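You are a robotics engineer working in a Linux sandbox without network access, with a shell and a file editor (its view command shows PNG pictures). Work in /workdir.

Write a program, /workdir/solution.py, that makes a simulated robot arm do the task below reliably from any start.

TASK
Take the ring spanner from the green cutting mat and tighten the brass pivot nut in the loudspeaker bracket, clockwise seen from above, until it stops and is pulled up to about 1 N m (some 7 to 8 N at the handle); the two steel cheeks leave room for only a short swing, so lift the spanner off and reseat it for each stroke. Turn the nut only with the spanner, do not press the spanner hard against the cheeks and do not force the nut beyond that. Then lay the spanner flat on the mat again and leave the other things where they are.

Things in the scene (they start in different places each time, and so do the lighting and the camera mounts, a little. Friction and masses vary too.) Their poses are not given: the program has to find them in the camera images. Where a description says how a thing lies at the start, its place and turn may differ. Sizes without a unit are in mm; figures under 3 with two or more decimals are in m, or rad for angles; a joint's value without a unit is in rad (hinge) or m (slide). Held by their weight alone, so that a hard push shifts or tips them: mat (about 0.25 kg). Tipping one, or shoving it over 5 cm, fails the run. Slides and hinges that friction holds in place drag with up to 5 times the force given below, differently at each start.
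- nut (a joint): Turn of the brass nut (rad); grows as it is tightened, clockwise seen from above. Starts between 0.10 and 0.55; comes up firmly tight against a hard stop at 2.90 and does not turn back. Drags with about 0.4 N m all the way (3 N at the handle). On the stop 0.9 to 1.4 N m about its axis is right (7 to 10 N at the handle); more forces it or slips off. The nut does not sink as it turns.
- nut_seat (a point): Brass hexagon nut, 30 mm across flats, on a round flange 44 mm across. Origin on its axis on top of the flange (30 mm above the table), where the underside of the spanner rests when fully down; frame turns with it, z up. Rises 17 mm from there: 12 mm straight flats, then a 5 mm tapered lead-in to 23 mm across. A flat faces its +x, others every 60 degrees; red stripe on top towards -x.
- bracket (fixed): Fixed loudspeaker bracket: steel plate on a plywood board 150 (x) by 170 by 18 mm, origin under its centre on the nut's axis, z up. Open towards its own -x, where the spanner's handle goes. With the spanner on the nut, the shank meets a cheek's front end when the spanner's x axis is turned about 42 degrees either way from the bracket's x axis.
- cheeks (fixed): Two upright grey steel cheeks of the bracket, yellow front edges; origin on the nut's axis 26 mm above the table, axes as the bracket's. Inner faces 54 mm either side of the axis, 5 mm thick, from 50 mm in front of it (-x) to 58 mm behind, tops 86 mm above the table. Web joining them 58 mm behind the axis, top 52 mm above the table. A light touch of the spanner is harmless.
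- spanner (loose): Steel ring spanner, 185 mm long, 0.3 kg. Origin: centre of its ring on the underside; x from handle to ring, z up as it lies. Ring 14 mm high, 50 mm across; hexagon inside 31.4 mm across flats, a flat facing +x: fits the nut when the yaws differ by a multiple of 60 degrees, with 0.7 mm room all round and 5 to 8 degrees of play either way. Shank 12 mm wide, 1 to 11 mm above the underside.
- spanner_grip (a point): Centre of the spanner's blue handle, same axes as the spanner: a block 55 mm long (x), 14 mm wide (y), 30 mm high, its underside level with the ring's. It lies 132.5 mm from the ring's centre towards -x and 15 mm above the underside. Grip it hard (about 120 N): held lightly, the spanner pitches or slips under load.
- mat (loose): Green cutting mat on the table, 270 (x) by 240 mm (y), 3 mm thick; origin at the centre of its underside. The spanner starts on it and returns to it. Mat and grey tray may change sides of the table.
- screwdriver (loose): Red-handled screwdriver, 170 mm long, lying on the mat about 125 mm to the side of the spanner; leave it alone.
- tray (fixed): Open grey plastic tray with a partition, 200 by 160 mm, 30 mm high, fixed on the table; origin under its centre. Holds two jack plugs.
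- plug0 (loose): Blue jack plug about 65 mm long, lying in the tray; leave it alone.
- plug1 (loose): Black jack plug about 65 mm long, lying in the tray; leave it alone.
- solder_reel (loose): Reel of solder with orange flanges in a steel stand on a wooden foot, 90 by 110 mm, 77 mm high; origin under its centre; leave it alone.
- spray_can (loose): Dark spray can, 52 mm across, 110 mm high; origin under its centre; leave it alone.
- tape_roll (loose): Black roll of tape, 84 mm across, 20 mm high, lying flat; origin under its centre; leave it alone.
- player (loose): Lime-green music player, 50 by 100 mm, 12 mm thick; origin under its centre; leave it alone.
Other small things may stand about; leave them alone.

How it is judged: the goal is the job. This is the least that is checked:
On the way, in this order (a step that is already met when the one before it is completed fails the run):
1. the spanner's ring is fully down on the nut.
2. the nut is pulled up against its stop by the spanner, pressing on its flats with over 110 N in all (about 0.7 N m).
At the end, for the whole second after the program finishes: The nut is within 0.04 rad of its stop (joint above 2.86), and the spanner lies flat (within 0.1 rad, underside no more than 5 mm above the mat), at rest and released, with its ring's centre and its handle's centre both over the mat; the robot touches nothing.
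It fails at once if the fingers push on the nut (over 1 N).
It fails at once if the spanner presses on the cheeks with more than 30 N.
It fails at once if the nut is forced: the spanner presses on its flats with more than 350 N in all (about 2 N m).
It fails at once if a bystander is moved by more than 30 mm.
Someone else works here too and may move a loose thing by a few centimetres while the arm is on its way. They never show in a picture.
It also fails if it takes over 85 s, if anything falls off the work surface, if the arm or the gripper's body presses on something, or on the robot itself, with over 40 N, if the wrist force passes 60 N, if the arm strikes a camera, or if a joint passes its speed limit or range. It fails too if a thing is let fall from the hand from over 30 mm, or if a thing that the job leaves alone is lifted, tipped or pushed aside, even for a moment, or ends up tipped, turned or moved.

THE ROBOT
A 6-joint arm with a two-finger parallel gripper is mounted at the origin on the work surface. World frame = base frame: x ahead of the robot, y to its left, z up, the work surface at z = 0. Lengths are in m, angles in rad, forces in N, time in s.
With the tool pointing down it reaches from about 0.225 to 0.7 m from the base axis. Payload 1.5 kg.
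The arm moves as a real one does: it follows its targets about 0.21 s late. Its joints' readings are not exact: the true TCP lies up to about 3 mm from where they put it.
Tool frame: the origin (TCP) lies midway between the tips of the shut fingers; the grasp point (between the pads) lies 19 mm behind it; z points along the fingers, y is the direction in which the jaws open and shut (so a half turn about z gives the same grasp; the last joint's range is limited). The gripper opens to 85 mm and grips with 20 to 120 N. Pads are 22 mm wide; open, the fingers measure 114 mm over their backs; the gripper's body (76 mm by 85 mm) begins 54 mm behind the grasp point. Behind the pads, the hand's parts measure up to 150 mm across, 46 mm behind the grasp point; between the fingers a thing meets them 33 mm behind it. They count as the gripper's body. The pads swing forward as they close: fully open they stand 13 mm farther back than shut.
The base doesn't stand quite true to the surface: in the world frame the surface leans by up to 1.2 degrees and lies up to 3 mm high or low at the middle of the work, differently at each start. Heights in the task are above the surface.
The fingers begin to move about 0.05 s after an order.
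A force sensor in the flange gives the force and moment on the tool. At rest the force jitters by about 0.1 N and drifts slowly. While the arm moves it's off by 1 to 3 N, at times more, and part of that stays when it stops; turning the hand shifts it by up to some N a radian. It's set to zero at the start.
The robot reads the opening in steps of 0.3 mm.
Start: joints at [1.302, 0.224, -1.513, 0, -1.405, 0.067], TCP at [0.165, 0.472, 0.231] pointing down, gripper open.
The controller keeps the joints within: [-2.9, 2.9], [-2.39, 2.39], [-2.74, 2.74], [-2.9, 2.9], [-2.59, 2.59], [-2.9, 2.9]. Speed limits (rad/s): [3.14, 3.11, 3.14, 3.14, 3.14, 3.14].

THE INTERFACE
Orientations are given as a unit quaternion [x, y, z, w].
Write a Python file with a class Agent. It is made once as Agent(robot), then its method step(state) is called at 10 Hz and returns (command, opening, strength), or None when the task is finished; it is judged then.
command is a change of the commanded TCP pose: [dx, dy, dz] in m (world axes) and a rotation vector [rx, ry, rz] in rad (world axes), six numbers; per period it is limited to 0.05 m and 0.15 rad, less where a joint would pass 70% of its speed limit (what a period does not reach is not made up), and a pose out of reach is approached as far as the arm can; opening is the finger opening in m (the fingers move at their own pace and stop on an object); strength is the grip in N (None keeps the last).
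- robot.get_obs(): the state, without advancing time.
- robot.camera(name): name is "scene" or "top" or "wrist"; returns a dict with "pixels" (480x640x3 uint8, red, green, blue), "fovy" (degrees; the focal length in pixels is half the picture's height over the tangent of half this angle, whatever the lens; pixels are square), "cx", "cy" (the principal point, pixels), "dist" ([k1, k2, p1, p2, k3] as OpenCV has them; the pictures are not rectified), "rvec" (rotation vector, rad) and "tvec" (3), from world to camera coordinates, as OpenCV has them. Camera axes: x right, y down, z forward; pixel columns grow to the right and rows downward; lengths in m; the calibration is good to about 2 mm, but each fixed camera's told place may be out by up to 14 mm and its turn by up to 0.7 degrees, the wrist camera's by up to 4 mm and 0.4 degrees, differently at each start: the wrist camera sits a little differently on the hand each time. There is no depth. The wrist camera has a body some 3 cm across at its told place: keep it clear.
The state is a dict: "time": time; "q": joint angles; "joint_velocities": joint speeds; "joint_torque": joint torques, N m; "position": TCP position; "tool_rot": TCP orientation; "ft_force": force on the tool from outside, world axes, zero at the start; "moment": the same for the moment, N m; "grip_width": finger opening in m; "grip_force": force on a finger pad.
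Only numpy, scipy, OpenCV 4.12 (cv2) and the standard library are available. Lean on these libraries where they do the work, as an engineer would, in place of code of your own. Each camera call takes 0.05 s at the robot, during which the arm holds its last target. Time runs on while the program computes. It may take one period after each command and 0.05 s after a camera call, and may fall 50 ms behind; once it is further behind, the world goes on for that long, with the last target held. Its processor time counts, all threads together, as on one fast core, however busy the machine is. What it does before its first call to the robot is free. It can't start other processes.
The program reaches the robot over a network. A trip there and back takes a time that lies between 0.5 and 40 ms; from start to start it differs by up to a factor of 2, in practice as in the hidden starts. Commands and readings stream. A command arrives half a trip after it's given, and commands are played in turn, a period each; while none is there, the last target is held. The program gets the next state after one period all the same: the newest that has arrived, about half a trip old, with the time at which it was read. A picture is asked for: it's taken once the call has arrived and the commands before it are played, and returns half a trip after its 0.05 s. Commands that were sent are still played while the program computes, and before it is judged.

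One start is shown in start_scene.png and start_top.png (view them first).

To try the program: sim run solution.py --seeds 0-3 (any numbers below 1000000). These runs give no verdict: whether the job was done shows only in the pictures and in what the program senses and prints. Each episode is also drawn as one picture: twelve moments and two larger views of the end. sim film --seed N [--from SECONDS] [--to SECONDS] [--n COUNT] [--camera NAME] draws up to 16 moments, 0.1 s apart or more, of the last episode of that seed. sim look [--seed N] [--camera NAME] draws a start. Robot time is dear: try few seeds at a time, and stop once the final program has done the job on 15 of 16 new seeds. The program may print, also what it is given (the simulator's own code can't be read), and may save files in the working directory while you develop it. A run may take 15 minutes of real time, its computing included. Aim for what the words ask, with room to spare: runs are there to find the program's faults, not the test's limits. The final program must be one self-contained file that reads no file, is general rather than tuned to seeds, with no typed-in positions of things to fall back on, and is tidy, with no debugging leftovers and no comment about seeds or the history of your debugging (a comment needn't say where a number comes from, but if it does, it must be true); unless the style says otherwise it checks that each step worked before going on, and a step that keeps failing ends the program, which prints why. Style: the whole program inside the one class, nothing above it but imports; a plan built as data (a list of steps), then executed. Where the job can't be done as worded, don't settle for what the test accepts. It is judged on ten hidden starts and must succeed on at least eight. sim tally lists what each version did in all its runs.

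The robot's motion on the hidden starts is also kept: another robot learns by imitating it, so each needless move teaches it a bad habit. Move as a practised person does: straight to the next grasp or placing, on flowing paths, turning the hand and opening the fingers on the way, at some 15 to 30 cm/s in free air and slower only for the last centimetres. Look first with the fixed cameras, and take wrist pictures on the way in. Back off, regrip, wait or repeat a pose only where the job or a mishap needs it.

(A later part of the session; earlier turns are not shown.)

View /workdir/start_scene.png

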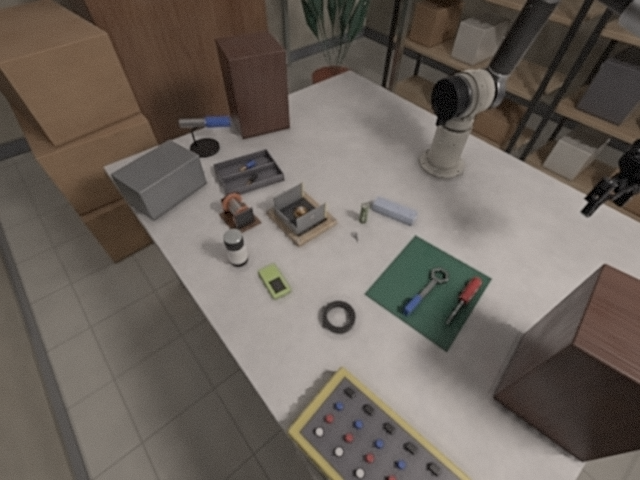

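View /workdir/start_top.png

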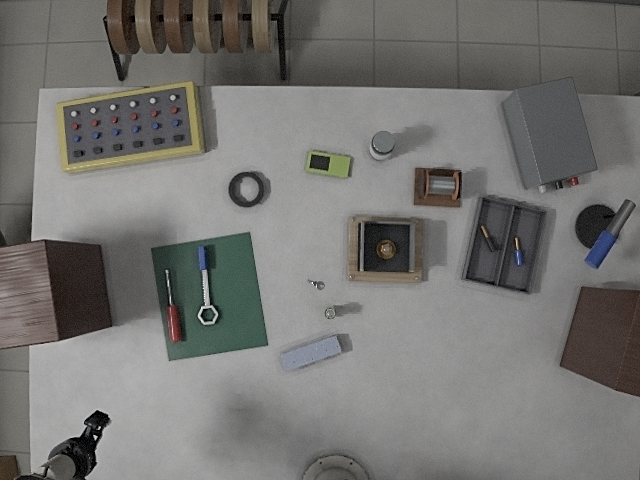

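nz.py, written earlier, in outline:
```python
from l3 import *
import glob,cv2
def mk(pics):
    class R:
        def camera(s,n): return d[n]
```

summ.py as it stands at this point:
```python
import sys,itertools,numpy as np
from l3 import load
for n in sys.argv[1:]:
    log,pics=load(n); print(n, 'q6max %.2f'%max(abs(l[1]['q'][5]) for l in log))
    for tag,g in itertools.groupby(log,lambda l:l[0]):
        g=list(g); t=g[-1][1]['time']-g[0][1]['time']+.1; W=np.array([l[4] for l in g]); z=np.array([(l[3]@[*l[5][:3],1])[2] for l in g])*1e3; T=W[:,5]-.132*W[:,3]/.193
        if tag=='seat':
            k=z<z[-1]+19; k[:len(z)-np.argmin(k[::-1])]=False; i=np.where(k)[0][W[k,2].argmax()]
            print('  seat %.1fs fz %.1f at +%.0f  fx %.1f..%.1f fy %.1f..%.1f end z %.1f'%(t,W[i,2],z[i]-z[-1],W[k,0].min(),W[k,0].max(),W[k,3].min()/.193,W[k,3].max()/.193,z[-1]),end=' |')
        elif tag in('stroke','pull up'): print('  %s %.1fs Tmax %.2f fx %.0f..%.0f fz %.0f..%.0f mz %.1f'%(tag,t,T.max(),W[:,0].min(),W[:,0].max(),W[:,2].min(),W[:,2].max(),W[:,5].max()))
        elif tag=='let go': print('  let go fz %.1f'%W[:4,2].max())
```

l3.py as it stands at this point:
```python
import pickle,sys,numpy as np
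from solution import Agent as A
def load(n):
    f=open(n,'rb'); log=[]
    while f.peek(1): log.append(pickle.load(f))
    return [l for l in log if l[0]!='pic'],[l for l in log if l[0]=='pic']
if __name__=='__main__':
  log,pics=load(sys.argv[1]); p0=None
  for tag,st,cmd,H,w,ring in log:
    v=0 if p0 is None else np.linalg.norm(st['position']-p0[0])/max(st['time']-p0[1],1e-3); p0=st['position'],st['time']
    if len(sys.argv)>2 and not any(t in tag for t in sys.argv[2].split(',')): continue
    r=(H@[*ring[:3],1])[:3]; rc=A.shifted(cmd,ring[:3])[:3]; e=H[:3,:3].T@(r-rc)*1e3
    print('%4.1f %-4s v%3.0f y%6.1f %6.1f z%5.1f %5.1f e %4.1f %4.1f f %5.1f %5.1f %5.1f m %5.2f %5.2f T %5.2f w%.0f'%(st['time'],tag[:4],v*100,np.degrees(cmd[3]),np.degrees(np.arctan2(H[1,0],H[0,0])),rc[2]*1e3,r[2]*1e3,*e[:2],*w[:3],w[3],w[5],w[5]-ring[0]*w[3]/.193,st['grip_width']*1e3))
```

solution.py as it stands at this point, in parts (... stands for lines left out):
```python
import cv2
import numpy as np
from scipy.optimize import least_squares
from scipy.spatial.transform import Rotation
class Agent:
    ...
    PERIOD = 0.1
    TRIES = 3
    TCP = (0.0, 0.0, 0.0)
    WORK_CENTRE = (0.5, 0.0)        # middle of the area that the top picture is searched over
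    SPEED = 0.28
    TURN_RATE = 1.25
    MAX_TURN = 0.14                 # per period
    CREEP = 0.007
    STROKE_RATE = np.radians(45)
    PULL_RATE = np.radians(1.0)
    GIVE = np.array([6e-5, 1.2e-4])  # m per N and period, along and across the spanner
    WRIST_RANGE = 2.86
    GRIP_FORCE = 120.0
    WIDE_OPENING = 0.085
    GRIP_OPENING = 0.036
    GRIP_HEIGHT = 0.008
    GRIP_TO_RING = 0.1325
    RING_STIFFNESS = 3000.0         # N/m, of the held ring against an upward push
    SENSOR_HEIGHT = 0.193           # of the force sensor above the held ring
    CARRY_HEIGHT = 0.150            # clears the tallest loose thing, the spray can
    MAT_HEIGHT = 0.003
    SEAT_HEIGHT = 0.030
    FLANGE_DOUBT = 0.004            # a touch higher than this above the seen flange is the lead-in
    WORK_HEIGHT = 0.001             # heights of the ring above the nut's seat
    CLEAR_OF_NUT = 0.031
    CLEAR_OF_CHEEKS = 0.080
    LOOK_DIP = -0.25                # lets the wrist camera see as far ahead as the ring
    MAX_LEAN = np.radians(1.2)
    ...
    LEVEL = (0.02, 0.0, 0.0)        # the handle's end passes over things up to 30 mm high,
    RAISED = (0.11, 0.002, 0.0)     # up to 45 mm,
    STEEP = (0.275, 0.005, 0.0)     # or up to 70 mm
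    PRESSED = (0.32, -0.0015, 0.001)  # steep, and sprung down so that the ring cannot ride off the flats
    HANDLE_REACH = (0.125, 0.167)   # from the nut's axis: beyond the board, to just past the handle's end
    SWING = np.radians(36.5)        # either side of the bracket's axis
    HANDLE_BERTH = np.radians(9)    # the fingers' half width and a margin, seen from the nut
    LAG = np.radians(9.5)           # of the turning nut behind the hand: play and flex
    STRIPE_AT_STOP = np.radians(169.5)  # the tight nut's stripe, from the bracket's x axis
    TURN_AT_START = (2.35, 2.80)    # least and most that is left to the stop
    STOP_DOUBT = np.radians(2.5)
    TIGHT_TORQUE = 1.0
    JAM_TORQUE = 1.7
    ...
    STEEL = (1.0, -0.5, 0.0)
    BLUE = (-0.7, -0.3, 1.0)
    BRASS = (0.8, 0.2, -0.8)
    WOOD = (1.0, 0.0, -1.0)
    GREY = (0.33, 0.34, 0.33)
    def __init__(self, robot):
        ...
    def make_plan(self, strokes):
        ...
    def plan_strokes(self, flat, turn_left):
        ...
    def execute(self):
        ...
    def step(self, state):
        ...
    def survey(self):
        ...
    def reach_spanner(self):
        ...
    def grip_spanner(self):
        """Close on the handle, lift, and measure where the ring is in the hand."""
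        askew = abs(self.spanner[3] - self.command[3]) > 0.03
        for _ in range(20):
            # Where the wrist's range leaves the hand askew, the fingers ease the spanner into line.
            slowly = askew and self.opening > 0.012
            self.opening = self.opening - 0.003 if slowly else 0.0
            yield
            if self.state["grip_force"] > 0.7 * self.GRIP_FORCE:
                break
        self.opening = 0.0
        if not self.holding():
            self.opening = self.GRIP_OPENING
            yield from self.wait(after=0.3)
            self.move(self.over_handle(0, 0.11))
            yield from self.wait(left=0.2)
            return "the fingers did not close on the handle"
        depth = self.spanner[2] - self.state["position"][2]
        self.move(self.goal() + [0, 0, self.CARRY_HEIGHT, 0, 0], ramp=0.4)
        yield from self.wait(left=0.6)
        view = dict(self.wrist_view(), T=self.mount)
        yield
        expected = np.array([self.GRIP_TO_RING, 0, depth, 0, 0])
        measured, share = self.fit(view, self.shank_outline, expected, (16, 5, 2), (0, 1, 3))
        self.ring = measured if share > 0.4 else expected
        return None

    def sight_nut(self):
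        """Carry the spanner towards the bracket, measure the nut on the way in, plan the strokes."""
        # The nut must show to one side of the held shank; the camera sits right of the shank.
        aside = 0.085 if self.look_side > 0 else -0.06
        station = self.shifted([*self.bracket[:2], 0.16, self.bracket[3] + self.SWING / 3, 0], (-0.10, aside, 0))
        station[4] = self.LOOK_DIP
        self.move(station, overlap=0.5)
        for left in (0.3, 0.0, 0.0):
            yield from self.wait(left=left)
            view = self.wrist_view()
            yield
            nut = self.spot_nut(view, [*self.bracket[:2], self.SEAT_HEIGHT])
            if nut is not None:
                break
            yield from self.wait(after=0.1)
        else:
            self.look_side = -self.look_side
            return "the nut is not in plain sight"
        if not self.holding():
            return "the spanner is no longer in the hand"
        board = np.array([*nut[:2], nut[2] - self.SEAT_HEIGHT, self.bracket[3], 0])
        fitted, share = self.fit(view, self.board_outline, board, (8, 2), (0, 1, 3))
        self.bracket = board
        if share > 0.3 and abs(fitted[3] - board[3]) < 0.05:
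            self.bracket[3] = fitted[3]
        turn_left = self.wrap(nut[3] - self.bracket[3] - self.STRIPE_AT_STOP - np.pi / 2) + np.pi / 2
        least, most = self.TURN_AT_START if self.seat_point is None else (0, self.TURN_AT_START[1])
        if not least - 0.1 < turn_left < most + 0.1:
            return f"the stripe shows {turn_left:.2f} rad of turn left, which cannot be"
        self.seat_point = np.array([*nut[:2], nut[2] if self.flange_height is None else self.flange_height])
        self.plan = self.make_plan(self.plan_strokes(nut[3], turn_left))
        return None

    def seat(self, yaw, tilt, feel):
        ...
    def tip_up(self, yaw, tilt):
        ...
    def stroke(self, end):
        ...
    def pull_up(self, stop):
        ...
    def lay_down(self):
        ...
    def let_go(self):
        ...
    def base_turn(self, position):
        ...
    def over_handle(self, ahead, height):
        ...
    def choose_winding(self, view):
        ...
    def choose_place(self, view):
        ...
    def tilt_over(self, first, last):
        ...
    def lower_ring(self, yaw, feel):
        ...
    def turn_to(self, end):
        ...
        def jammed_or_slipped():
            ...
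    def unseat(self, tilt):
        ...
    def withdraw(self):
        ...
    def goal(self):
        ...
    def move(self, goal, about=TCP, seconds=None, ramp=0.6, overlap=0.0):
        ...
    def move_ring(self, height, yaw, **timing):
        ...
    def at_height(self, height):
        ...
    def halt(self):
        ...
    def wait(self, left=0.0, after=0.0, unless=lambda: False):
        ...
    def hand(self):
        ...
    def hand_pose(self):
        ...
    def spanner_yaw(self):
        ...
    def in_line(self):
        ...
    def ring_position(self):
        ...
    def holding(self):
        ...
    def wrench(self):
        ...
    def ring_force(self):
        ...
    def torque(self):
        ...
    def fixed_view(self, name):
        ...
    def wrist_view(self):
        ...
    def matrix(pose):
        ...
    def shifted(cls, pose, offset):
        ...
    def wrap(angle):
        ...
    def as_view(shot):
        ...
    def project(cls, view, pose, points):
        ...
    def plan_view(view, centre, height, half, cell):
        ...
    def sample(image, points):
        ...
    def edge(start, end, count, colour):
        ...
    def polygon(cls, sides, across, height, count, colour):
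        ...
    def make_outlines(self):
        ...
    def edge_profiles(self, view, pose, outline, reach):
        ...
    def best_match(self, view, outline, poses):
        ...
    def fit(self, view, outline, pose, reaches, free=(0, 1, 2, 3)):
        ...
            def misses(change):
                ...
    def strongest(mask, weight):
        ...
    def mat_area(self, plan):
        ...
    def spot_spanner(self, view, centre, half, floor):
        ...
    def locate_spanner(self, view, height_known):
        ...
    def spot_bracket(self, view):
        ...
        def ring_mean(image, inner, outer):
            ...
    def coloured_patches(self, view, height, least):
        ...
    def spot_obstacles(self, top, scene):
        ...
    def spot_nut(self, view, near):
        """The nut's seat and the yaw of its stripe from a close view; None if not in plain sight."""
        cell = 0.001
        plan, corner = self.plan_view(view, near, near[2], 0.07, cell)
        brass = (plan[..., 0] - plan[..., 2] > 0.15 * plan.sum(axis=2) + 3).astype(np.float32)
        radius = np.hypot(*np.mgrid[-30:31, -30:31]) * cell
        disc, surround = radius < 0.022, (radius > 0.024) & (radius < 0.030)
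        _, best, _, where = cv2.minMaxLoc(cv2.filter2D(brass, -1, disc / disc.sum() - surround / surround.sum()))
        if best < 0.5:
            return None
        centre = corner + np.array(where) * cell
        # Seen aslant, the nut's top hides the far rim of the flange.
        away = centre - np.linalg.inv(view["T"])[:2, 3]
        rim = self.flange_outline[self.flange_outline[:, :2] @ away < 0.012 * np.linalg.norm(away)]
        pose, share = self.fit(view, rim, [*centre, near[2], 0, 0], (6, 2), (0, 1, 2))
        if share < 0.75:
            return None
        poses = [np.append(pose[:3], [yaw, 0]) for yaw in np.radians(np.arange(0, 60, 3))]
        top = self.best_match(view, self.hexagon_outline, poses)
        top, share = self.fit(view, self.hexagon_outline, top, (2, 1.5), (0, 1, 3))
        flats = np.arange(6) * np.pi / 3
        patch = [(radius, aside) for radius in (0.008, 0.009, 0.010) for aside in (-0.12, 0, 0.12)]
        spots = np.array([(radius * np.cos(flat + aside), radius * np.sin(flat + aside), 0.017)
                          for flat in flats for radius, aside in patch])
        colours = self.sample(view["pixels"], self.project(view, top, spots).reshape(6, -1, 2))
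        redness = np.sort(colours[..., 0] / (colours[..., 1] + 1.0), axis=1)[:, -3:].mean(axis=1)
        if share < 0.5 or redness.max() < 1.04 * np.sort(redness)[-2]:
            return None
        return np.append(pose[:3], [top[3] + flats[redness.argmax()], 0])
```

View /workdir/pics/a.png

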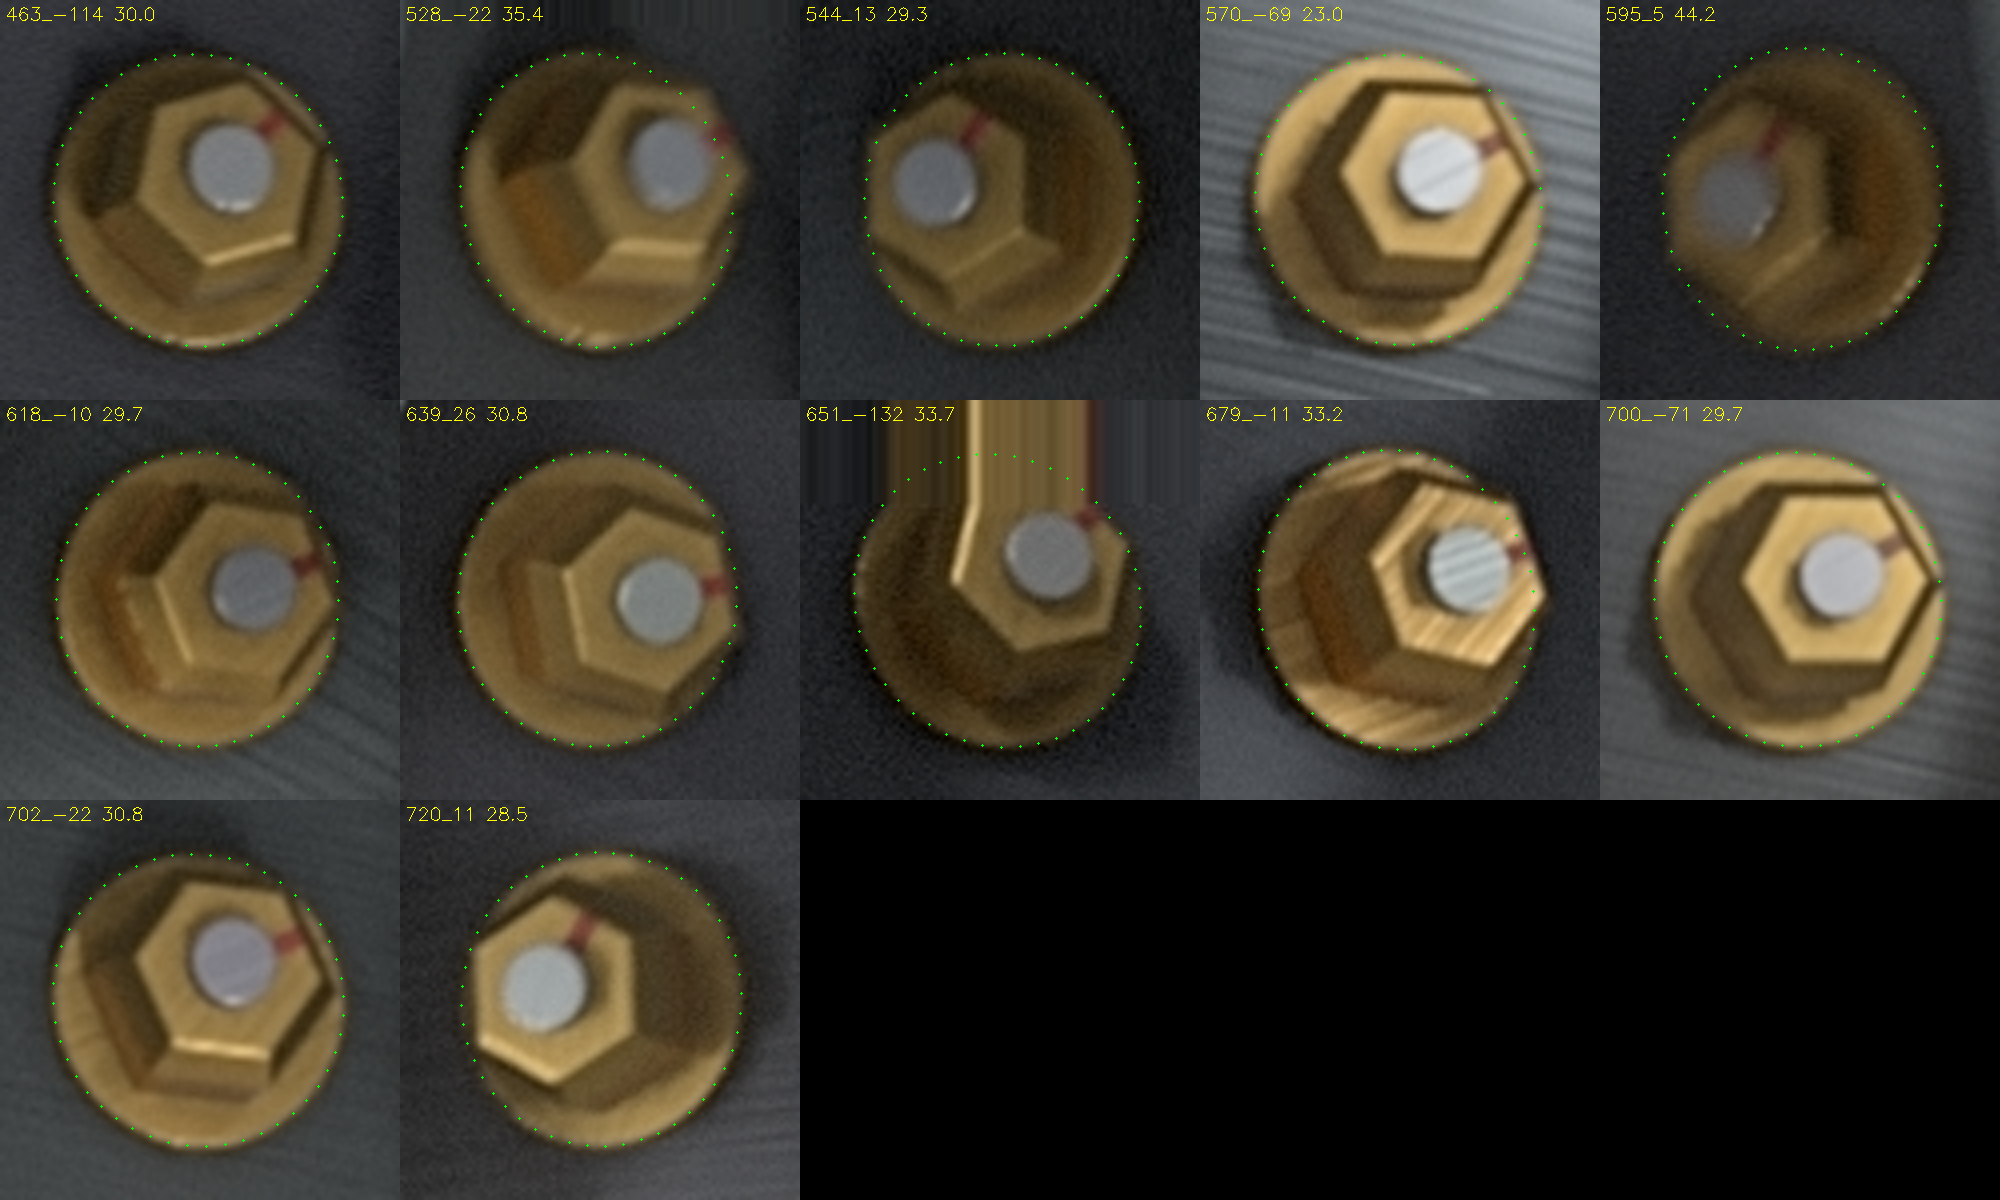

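```bash
cd /workdir && cat > nv.py <<'E'
from nz import *
for n in sorted(glob.glob('old/g_*')):
    log,pics=load(n); a=mk(pics); T=np.array([l[1]['time'] for l in log]); C=np.array([(l[3]@np.linalg.inv(a.mount))[:3,3] for l in log]); Y=np.unwrap([np.arctan2(l[3][1,0],l[3][0,0]) for l in log])
    out=n
    for p in pics:
        if 'sight' in p[1]:
            i=np.searchsorted(T,p[4]['time']); v=np.linalg.norm(C[i+2]-C[i+1])/(T[i+2]-T[i+1]); w=(Y[i+2]-Y[i+1])/(T[i+2]-T[i+1]); nut=a.spot_nut(wv(a,p),[*a.bracket[:2],.03])
            out+='  v%.0f w%.2f %s'%(v*100,w,None if nut is None else (nut*U)[:4])
    print(out)
E
python3 nv.py
```

```text
old/g_463_-114.pkl  v9 w-0.60 None  v1 w-0.03 [ 478.2 -116.4   30.   311.5]
old/g_528_-22.pkl  v12 w0.07 [530.5 -43.3  35.4 299.6]
old/g_544_13.pkl  v7 w0.62 [539.1  18.1  29.3 334. ]
old/g_570_-69.pkl  v12 w0.05 None  v1 w-0.00 [568.4 -77.7  23.  291.9]
old/g_595_5.pkl  v9 w0.60 [598.5  10.2  44.2 315.4]  v1 w0.04 [601.8  14.3  31.7 312. ]
old/g_618_-10.pkl  v6 w-0.60 [621.1 -16.7  29.7 307.4]
old/g_639_26.pkl  v8 w-0.59 [625.6  14.7  30.8 302.3]
old/g_651_-132.pkl  v11 w0.29 [ 662.3 -117.5   33.7  327.7]
old/g_679_-11.pkl  v12 w-0.31 [676.8 -23.1  33.2 300.2]
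old/g_700_-71.pkl  v11 w0.35 None  v2 w0.00 [700.9 -85.8  29.7 327.4]
old/g_702_-22.pkl  v11 w-0.20 None  v1 w-0.01 [712.  -26.4  30.8 289.7]
old/g_720_11.pkl  v8 w0.63 [706.2   3.   28.5 337. ]
```

```bash
cd /workdir && python3 - <<'E'
s=open('solution.py').read()
def r(a,b,n=1):
    global s
    assert s.count(a)==n,(a,s.count(a))
    s=s.replace(a,b)
r("for left in (0.3, 0.0, 0.0):","for left in (0.1, 0.0, 0.0):")
r("        if share < 0.75:\n","        if share < 0.75 or abs(pose[2] - near[2]) > 0.011:\n")
open('solution.py','w').write(s)
E
rm ex/g_*; cat solution.py dev_tail.py > dev.py; sim run dev.py --seeds 200,203; sim tally | tail -2;  python3 summ.py ex/g_*; python3 l3.py ex/g_528_-22.pkl | awk '$1>4.8&&$1<6.8' | cut -c1-50
```

```text
seed 200: ran (38.97 s)
  peaks (forces smoothed over 0.04 s; joint_speed as a share of its limit): {'wrist_N': 18.85, 'joint_speed': 0.44}
  printed:
    ex/g_595_5.pkl
    4.0 spanner [ 476.9 -414.4    3.  -159.     0. ] -> None False z 0.179
    4.4 spanner [ 476.9 -414.4    3.  -159.     0. ] -> [ 483.9 -404.5    3.6 -159.6    0. ] True z 0.152
    4.9 spanner [ 483.9 -404.5    3.6 -159.6    0. ] -> [ 484.1 -403.7    3.6 -159.4    0. ] True z 0.090
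    9.5 strokes [ 25.3 -36.5  33.  -36.5  33.  -20. ] bracket yaw -12.4 top -12.9 seat [600.5  13.8  35.5] ring [132.2  -0.4  -9.3  -0.3   0. ]
    Nut dragged with 0.91 N m and was pulled up to 1.03 N m, -0.1 degrees from where its stop was expected.
    37.6 spanner [ 585.5 -371.1    3.6  -24.9    0. ] -> [ 582.3 -369.6    3.6  -25.     0. ] False z 0.103
    Done: the nut is tight and the spanner is back on the mat.
seed 203: ran (33.02 s)
  peaks (forces smoothed over 0.04 s; joint_speed as a share of its limit): {'wrist_N': 30.79, 'joint_speed': 0.46}
  printed:
    ex/g_528_-22.pkl
    1.5 spanner [437.5 308.3   3.   -2.    0. ] -> [446.  282.5   0.5  -3.6   0. ] True z 0.187
    2.1 spanner [446.  282.5   0.5  -3.6   0. ] -> [444.7 284.3   0.5  -3.    0. ] True z 0.142
    2.6 spanner [444.7 284.3   0.5  -3.    0. ] -> [444.4 284.8   0.5  -2.9   0. ] True z 0.087
    5.9 strokes [ 11.7 -36.5  33.  -36.5  33.  -20. ] bracket yaw -10.5 top -10.4 seat [530.4 -44.1  34.3] ring [131.5  -0.4  -9.2  -0.2   0. ]
    Nut dragged with 1.01 N m and was pulled up to 1.19 N m, -1.0 degrees from where its stop was expected.
    31.7 spanner [451.9 260.    0.5 -22.2   0. ] -> [448.6 261.8   0.5 -22.5   0. ] False z 0.094
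    Done: the nut is tight and the spanner is back on the mat.
seed 200 drawn, picture: /workdir/pics/film_140_200.png
seed 203 drawn, picture: /workdir/pics/film_140_203.png
2 run
version 27, dev.py: 2 runs, on seeds 200,203; peak wrist force 31 N, highest fall 0 mm, largest shift of a thing to be left alone 0 mm
The program as it stands hasn't run.
ex/g_528_-22.pkl q6max 1.20
  seat 4.1s fz 2.5 at +0  fx -6.4..0.5 fy 0.0..1.0 end z 31.0 |  stroke 2.8s Tmax 1.12 fx -13..0 fz -1..7 mz 1.3
  seat 3.1s fz 0.6 at +0  fx -1.1..0.4 fy 0.1..2.0 end z 34.9 |  stroke 3.1s Tmax 1.08 fx -11..1 fz -1..4 mz 1.2
  seat 3.1s fz 1.0 at +3  fx -1.1..0.0 fy 0.2..1.8 end z 34.9 |  pull up 4.2s Tmax 1.20 fx -10..0 fz -4..4 mz 1.1
  let go fz 3.8
ex/g_595_5.pkl q6max 2.30
  seat 4.3s fz 2.3 at +11  fx 0.2..4.7 fy -0.6..0.1 end z 31.3 |  stroke 3.1s Tmax 1.07 fx 0..18 fz -8..5 mz 1.3
  seat 3.5s fz 1.4 at +8  fx -0.2..3.1 fy -0.2..0.0 end z 35.4 |  stroke 3.1s Tmax 1.03 fx -7..11 fz -3..3 mz 1.5
  seat 3.4s fz 1.2 at +8  fx -0.6..2.7 fy -0.2..0.0 end z 35.4 |  pull up 5.2s Tmax 1.03 fx 1..10 fz -6..2 mz 1.4
  let go fz 3.9
 4.9 sigh v 23 y  -0.8   -1.8 z164.8 145.9 e -36.8
 5.0 sigh v 23 y  -0.3   -1.5 z168.3 155.0 e -38.4
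 5.1 sigh v 25 y   0.1   -1.0 z171.9 159.2 e -39.7
 5.2 sigh v 26 y   0.6   -0.6 z175.4 163.3 e -39.0
 5.3 sigh v 26 y   1.0   -0.1 z178.5 167.0 e -36.9
 5.4 sigh v 26 y   1.4    0.3 z181.0 170.6 e -32.7
 5.5 sigh v 26 y   1.6    0.8 z182.7 174.0 e -26.6
 5.6 sigh v 24 y   1.7    1.2 z183.5 177.2 e -18.9
 5.7 sigh v 20 y   1.8    1.6 z183.6 180.0 e -11.0
 5.9 seat v 12 y   1.8    1.9 z183.0 182.4 e -3.3 
 6.0 seat v  5 y   1.7    1.9 z180.0 183.2 e  0.8 
 6.1 seat v  3 y   1.7    1.9 z174.0 183.6 e  5.6 
 6.2 seat v  3 y   1.7    1.9 z165.3 183.2 e 11.5 
 6.3 seat v  6 y   1.6    1.9 z154.6 181.4 e 17.0 
 6.4 seat v 11 y   1.6    1.8 z143.3 173.8 e 17.7 
 6.5 seat v 14 y   1.5    1.8 z132.7 165.9 e 19.0 
 6.6 seat v 16 y   1.5    1.7 z122.6 156.2 e 17.7 
 6.7 seat v 18 y   1.4    1.6 z110.4 145.7 e 14.7
```

```bash
cd /workdir && sim run solution.py --seeds 300-303 | grep -v -e drawn -e printed; sim tally | tail -1; sim run solution.py --seeds 304-307 | grep -v -e drawn -e printed; sim tally | tail -1
```

```text
seed 300: ran (38.56 s)
  peaks (forces smoothed over 0.04 s; joint_speed as a share of its limit): {'wrist_N': 20.79, 'joint_speed': 0.63}
    Nut dragged with 0.56 N m and was pulled up to 1.04 N m, +0.2 degrees from where its stop was expected.
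    Done: the nut is tight and the spanner is back on the mat.
seed 301: ran (36.13 s)
  peaks (forces smoothed over 0.04 s; joint_speed as a share of its limit): {'wrist_N': 17.85, 'joint_speed': 0.43}
    Nut dragged with 1.08 N m and was pulled up to 1.21 N m, -0.7 degrees from where its stop was expected.
    Done: the nut is tight and the spanner is back on the mat.
seed 302: ran (35.13 s)
  peaks (forces smoothed over 0.04 s; joint_speed as a share of its limit): {'wrist_N': 14.89, 'joint_speed': 0.51}
    Nut dragged with 0.59 N m and was pulled up to 1.15 N m, -0.8 degrees from where its stop was expected.
    Done: the nut is tight and the spanner is back on the mat.
seed 303: ran (35.24 s)
  peaks (forces smoothed over 0.04 s; joint_speed as a share of its limit): {'wrist_N': 26.83, 'joint_speed': 0.44}
    Nut dragged with 0.94 N m and was pulled up to 1.14 N m, -1.3 degrees from where its stop was expected.
    Done: the nut is tight and the spanner is back on the mat.
4 run
version 28, solution.py as it stands: 4 runs, on seeds 300-303; peak wrist force 27 N, highest fall 0 mm, largest shift of a thing to be left alone 0 mm
seed 304: ran (33.13 s)
  peaks (forces smoothed over 0.04 s; joint_speed as a share of its limit): {'wrist_N': 22.76, 'joint_speed': 0.37}
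    14.7 s: step 'seat' failed: the ring did not settle on the flange (+16 mm, 12 N)
    23.3 s: step 'seat' failed: the ring did not settle on the flange (+16 mm, 12 N)
    31.8 s: step 'seat' failed: the ring did not settle on the flange (+17 mm, 13 N)
    Giving up.
seed 305: ran (35.75 s)
  peaks (forces smoothed over 0.04 s; joint_speed as a share of its limit): {'wrist_N': 22.57, 'joint_speed': 0.43}
    Nut dragged with 0.94 N m and was pulled up to 1.15 N m, -0.3 degrees from where its stop was expected.
    Done: the nut is tight and the spanner is back on the mat.
seed 306: ran (37.06 s)
  peaks (forces smoothed over 0.04 s; joint_speed as a share of its limit): {'wrist_N': 13.34, 'joint_speed': 0.59}
    Nut dragged with 0.86 N m and was pulled up to 1.12 N m, -1.3 degrees from where its stop was expected.
    Done: the nut is tight and the spanner is back on the mat.
seed 307: ran (36.13 s)
  peaks (forces smoothed over 0.04 s; joint_speed as a share of its limit): {'wrist_N': 16.1, 'joint_speed': 0.46}
    Nut dragged with 0.56 N m and was pulled up to 1.04 N m, -1.3 degrees from where its stop was expected.
    Done: the nut is tight and the spanner is back on the mat.
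4 run
version 28, solution.py as it stands: 8 runs, on seeds 300-307; peak wrist force 27 N, highest fall 0 mm, largest shift of a thing to be left alone 0 mm
```

```bash
cd /workdir && mv ex/g_* old/; cp dev.py t.py; cat >> t.py <<'E'
_B2=Agent
class Agent(_B2):
    def step(s,st):
        return None if st['time']>13.5 else super().step(st)
    def survey(s):
        r=yield from super().survey(); print('fix',s.mount_fix[:3,3]*1e3,np.degrees(cv2.Rodrigues(s.mount_fix[:3,:3])[0].ravel())); return r
E
sim run t.py --seeds 304; python3 l3.py ex/g_* seat | tail -55| awk 'NR%2==0'; python3 - <<'E'
from nz import *
log,pics=load(glob.glob('ex/g_*')[0]); a=mk(pics); ims=[]
def draw(v,pose,o):
    im=cv2.resize(v['pixels'][...,::-1],None,fx=1.5,fy=1.5)
    for q in a.project(v,pose,o[:,:3].copy()): cv2.circle(im,tuple((q*1.5+.25).astype(int)),1,(0,255,0),-1)
    return im
p=[p for p in pics if p[1]=='survey' and p[2]=='wrist'][0]; ims.append(draw(dict(a.as_view(p[3]),T=a.mount),np.zeros(5),a.pads_outline))
p=[p for p in pics if p[1]=='grip'][0]; ims.append(draw(dict(a.as_view(p[3]),T=a.mount),log[-1][5],a.shank_outline))
for p in [p for p in pics if 'sight' in p[1]][-1:]:
    v=wv(a,p); n=a.spot_nut(v,[*a.bracket[:2],.03]); ims.append(draw(v,n,a.flange_outline))
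p=[p for p in pics if p[1]=='reach'][-1]; v=wv(a,p); ims.append(draw(v,a.locate_spanner(v,False)[0],a.spanner_outline))
cv2.imwrite('pics/a.png',np.vstack([np.hstack(ims[:2]),np.hstack(ims[2:4])]))
E
```

View /workdir/pics/a.png

```text
seed 304: ran (14.91 s)
  peaks (forces smoothed over 0.04 s; joint_speed as a share of its limit): {'wrist_N': 22.76, 'joint_speed': 0.37}
  printed:
    fix [-2.4 -3.4  2.6] [ 0. -0.  0.]
    ex/g_697_-38.pkl
    2.2 spanner [447.1 219.6   3.  133.    0. ] -> [451.  205.    6.9 132.8   0. ] True z 0.182
    2.8 spanner [451.  205.    6.9 132.8   0. ] -> [450.3 204.7   6.9 132.8   0. ] True z 0.148
    3.3 spanner [450.3 204.7   6.9 132.8   0. ] -> [449.8 204.7   6.9 132.9   0. ] False z 0.093
    7.3 strokes [ 29.7 -36.5  33.  -36.5  33.  -20. ] bracket yaw 5.3 top 5.5 seat [697.  -53.9  30.6] ring [126.9  -0.6  -9.2  -0.1   0. ]
seed 304 drawn, picture: /workdir/pics/film_149_304.png
1 run
 8.2 seat v 21 y  35.0   29.9 z 93.0 134.4 e 19.0 25.8 f   1.5   3.3  -2.7 m -0.01 -0.02 T -0.01 w11
 8.4 seat v 15 y  35.1   33.4 z 69.1 110.7 e  6.7  6.7 f   0.7   2.8  -3.1 m -0.03  0.00 T  0.02 w11
 8.6 seat v 12 y  35.1   34.8 z 61.6  83.9 e  0.1  2.2 f   1.3   2.4  -4.3 m  0.03 -0.01 T -0.03 w11
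 8.8 seat v  6 y  35.1   35.1 z 60.1  69.6 e  1.9 -0.8 f   0.0   0.0   0.0 m  0.00  0.00 T  0.00 w11
 9.0 seat v  2 y  35.1   35.1 z 53.1  63.7 e  0.7 -0.2 f  -0.6  -0.2  -0.2 m -0.01  0.01 T  0.01 w11
 9.2 seat v  3 y  35.1   35.1 z 48.1  58.4 e  0.4 -0.1 f  -0.0  -0.3   0.5 m -0.00 -0.01 T -0.01 w11
 9.4 seat v  3 y  35.1   35.1 z 44.5  51.5 e  0.1  0.2 f  -0.2  -0.1   0.0 m -0.01 -0.00 T -0.00 w11
 9.6 seat v  2 y  35.1   35.1 z 40.9  47.4 e  0.2  0.1 f  -0.2   0.0   0.3 m  0.01 -0.00 T -0.01 w11
 9.8 seat v  1 y  35.1   35.2 z 39.1  44.7 e  0.7 -0.4 f  -1.3   1.0   5.6 m  0.12  0.06 T -0.02 w11
10.0 seat v  1 y  35.1   35.2 z 42.5  42.8 e  1.3 -0.8 f  -2.4   0.9  12.0 m  0.19  0.09 T -0.04 w11
10.2 seat v  0 y  35.1   35.2 z 46.1  42.8 e  1.5 -0.8 f  -2.2   0.8  12.3 m  0.20  0.09 T -0.04 w11
10.4 seat v  0 y  35.1   35.2 z 49.7  42.8 e  1.6 -0.8 f  -2.5   0.9  12.1 m  0.20  0.09 T -0.04 w11
10.6 seat v  1 y  35.1   35.1 z 53.7  43.4 e  1.1 -0.2 f   1.4  -1.1   9.3 m -0.13 -0.10 T -0.01 w11
10.8 seat v  3 y  35.1   35.2 z 53.4  45.2 e -1.4  2.0 f  -0.5  -0.1  -0.9 m  0.01 -0.01 T -0.01 w11
11.0 seat v  3 y  35.1   35.1 z 48.7  50.8 e -1.0  1.3 f   0.6  -0.2  -0.8 m -0.02 -0.01 T  0.00 w11
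11.2 seat v  0 y  35.1   35.1 z 45.1  51.8 e -0.6  0.8 f   0.4   0.1  -0.5 m  0.00  0.01 T  0.00 w11
11.4 seat v  2 y  35.1   35.1 z 41.5  52.4 e  1.0 -0.7 f  -0.0   0.2   0.2 m -0.02  0.00 T  0.01 w11
11.6 seat v  3 y  35.1   35.2 z 37.9  48.1 e  1.7 -1.6 f   0.2   0.4   0.4 m -0.01  0.00 T  0.01 w11
11.8 seat v  2 y  35.1   35.1 z 39.0  43.5 e  1.4 -1.5 f  -1.1   0.2   9.7 m  0.20  0.08 T -0.05 w11
12.0 seat v  0 y  35.1   35.1 z 42.6  42.5 e  1.8 -1.8 f  -2.6   0.4  13.0 m  0.28  0.14 T -0.05 w11
12.2 seat v  0 y  35.1   35.1 z 46.2  42.5 e  1.9 -1.8 f  -2.4   0.4  13.0 m  0.31  0.13 T -0.07 w11
12.4 seat v  0 y  35.1   35.1 z 49.8  42.5 e  1.9 -1.7 f   0.6  -0.4  11.6 m  0.12  0.03 T -0.04 w11
12.6 seat v  1 y  35.1   35.1 z 52.1  44.1 e  0.8 -0.8 f   1.0  -1.4   7.0 m -0.12 -0.08 T  0.00 w11
12.8 seat v  2 y  35.1   35.1 z 48.8  46.2 e -1.8  1.6 f  -0.2  -0.7   0.1 m -0.02 -0.02 T -0.01 w11
13.0 seat v  1 y  35.1   35.1 z 45.2  49.0 e -1.2  0.9 f   0.5  -0.4   0.0 m -0.00 -0.00 T -0.00 w11
13.2 seat v  0 y  35.1   35.1 z 41.6  49.1 e -1.1  0.7 f  -0.3   0.2   0.0 m  0.02  0.01 T -0.01 w11
13.4 seat v  1 y  35.1   35.1 z 38.0  48.9 e  0.9 -1.4 f   0.3  -0.4   0.3 m -0.01  0.00 T  0.00 w11
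```

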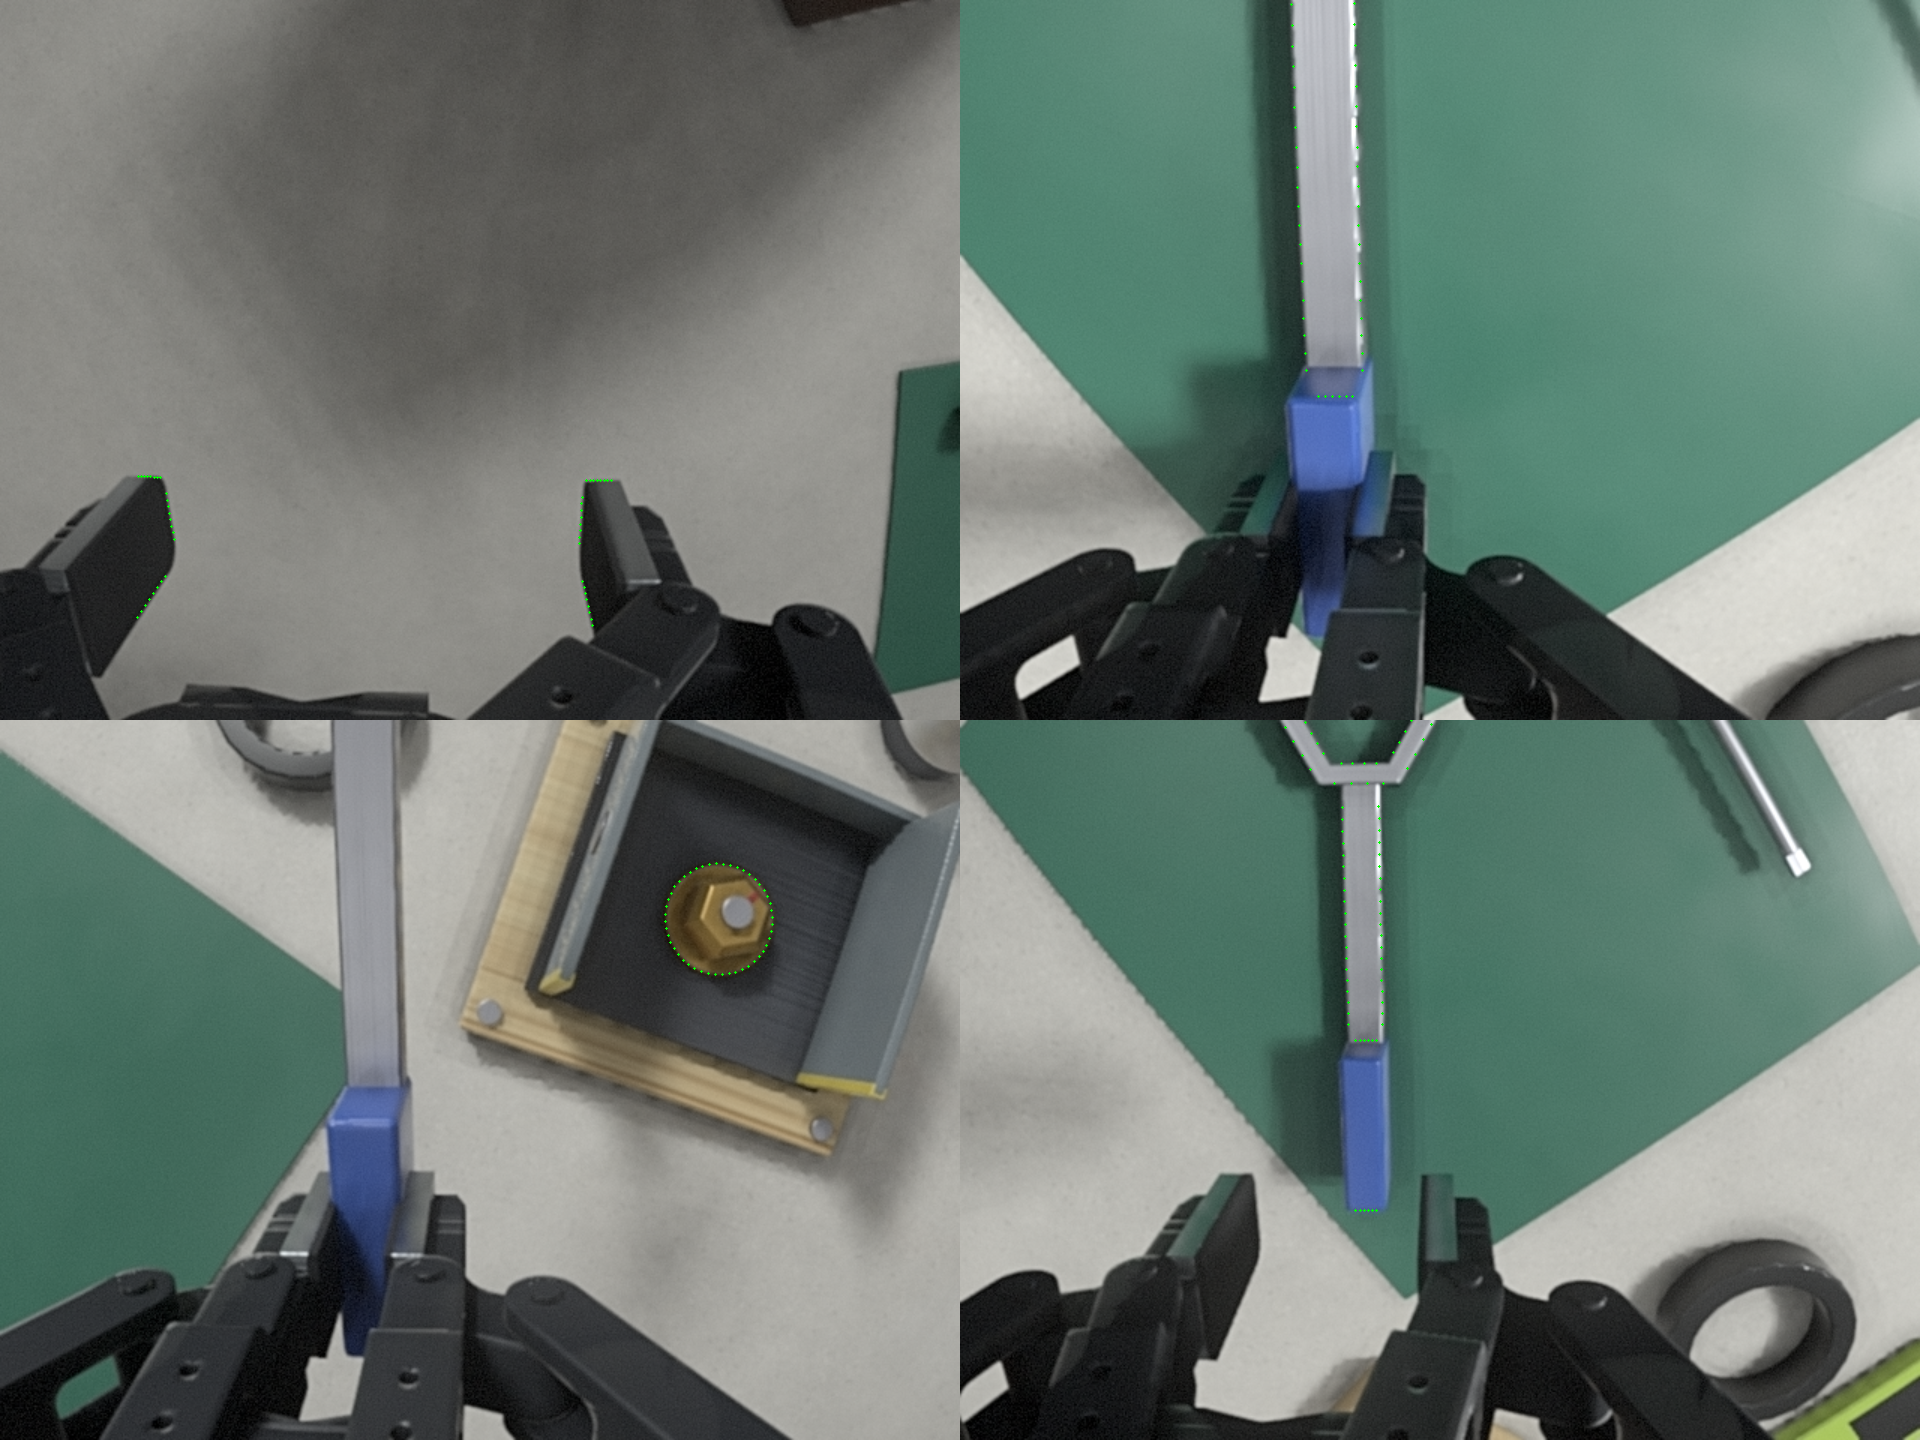

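```bash
cd /workdir && python3 - <<'E'
s=open('solution.py').read()
a='''        measured, share = self.fit(view, self.shank_outline, expected, (16, 5, 2), (0, 1, 3))
'''
assert a in s
s=s.replace(a,'''        measured, _ = self.fit(view, self.shank_outline, expected, (16,), (1, 3))
        # Lengthwise the search is short, as the handle's top edge looks much like its foot.
        measured, share = self.fit(view, self.shank_outline, measured, (7, 2), (0, 1, 3))
''')
open('solution.py','w').write(s)
E
cp ex/g_* old/; python3 - <<'E'
from nz import *
for n in sorted(glob.glob('old/g_*')):
    log,pics=load(n); a=mk(pics); p=[p for p in pics if p[1]=='grip'][0]; v=dict(a.as_view(p[3]),T=a.mount); r=log[-1][5]
    m,_=a.fit(v,a.shank_outline,[.1325,0,r[2],0,0],(16,),(1,3)); m,sh=a.fit(v,a.shank_outline,m,(7,2),(0,1,3)); print(n,r*U,m*U,'%.2f'%sh)
E
sim run solution.py --seeds 304 | grep -v -e drawn -e printed
```

```text
old/g_463_-114.pkl [133.7  -0.6  -9.3  -0.5   0. ] [133.8  -0.6  -9.3  -0.5   0. ] 0.86
old/g_528_-22.pkl [131.5  -0.4  -9.2  -0.2   0. ] [131.5  -0.4  -9.2  -0.2   0. ] 0.93
old/g_544_13.pkl [132.8  -0.4  -9.3  -0.4   0. ] [132.8  -0.4  -9.3  -0.4   0. ] 0.89
old/g_570_-69.pkl [132.5  -0.7  -9.3  -0.5   0. ] [132.5  -0.7  -9.3  -0.5   0. ] 0.86
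old/g_595_5.pkl [132.2  -0.4  -9.3  -0.3   0. ] [132.3  -0.4  -9.3  -0.3   0. ] 0.82
old/g_618_-10.pkl [132.4  -0.8  -9.3  -0.7   0. ] [132.5  -0.3  -9.3  -0.2   0. ] 0.75
old/g_639_26.pkl [131.9  -0.1  -9.3  -0.2   0. ] [132.   -0.1  -9.3  -0.2   0. ] 1.00
old/g_651_-132.pkl [132.1  -0.4  -9.2  -0.2   0. ] [132.1  -0.4  -9.2  -0.2   0. ] 0.91
old/g_679_-11.pkl [131.9  -0.7  -9.3  -0.3   0. ] [131.9  -0.7  -9.3  -0.3   0. ] 0.93
old/g_697_-38.pkl [126.9  -0.6  -9.2  -0.1   0. ] [133.5  -0.6  -9.2  -0.1   0. ] 1.00
old/g_700_-71.pkl [131.5  -0.7  -9.3  -0.5   0. ] [131.5  -0.5  -9.3  -0.3   0. ] 0.89
old/g_702_-22.pkl [131.4  -0.6  -9.2  -0.4   0. ] [131.5  -0.7  -9.2  -0.5   0. ] 0.70
old/g_720_11.pkl [132.7  -0.5  -9.4  -0.1   0. ] [132.6  -0.6  -9.4  -0.1   0. ] 0.95
seed 304: ran (35.23 s)
  peaks (forces smoothed over 0.04 s; joint_speed as a share of its limit): {'wrist_N': 22.76, 'joint_speed': 0.43}
    Nut dragged with 0.93 N m and was pulled up to 1.10 N m, -0.8 degrees from where its stop was expected.
    Done: the nut is tight and the spanner is back on the mat.
1 run
```

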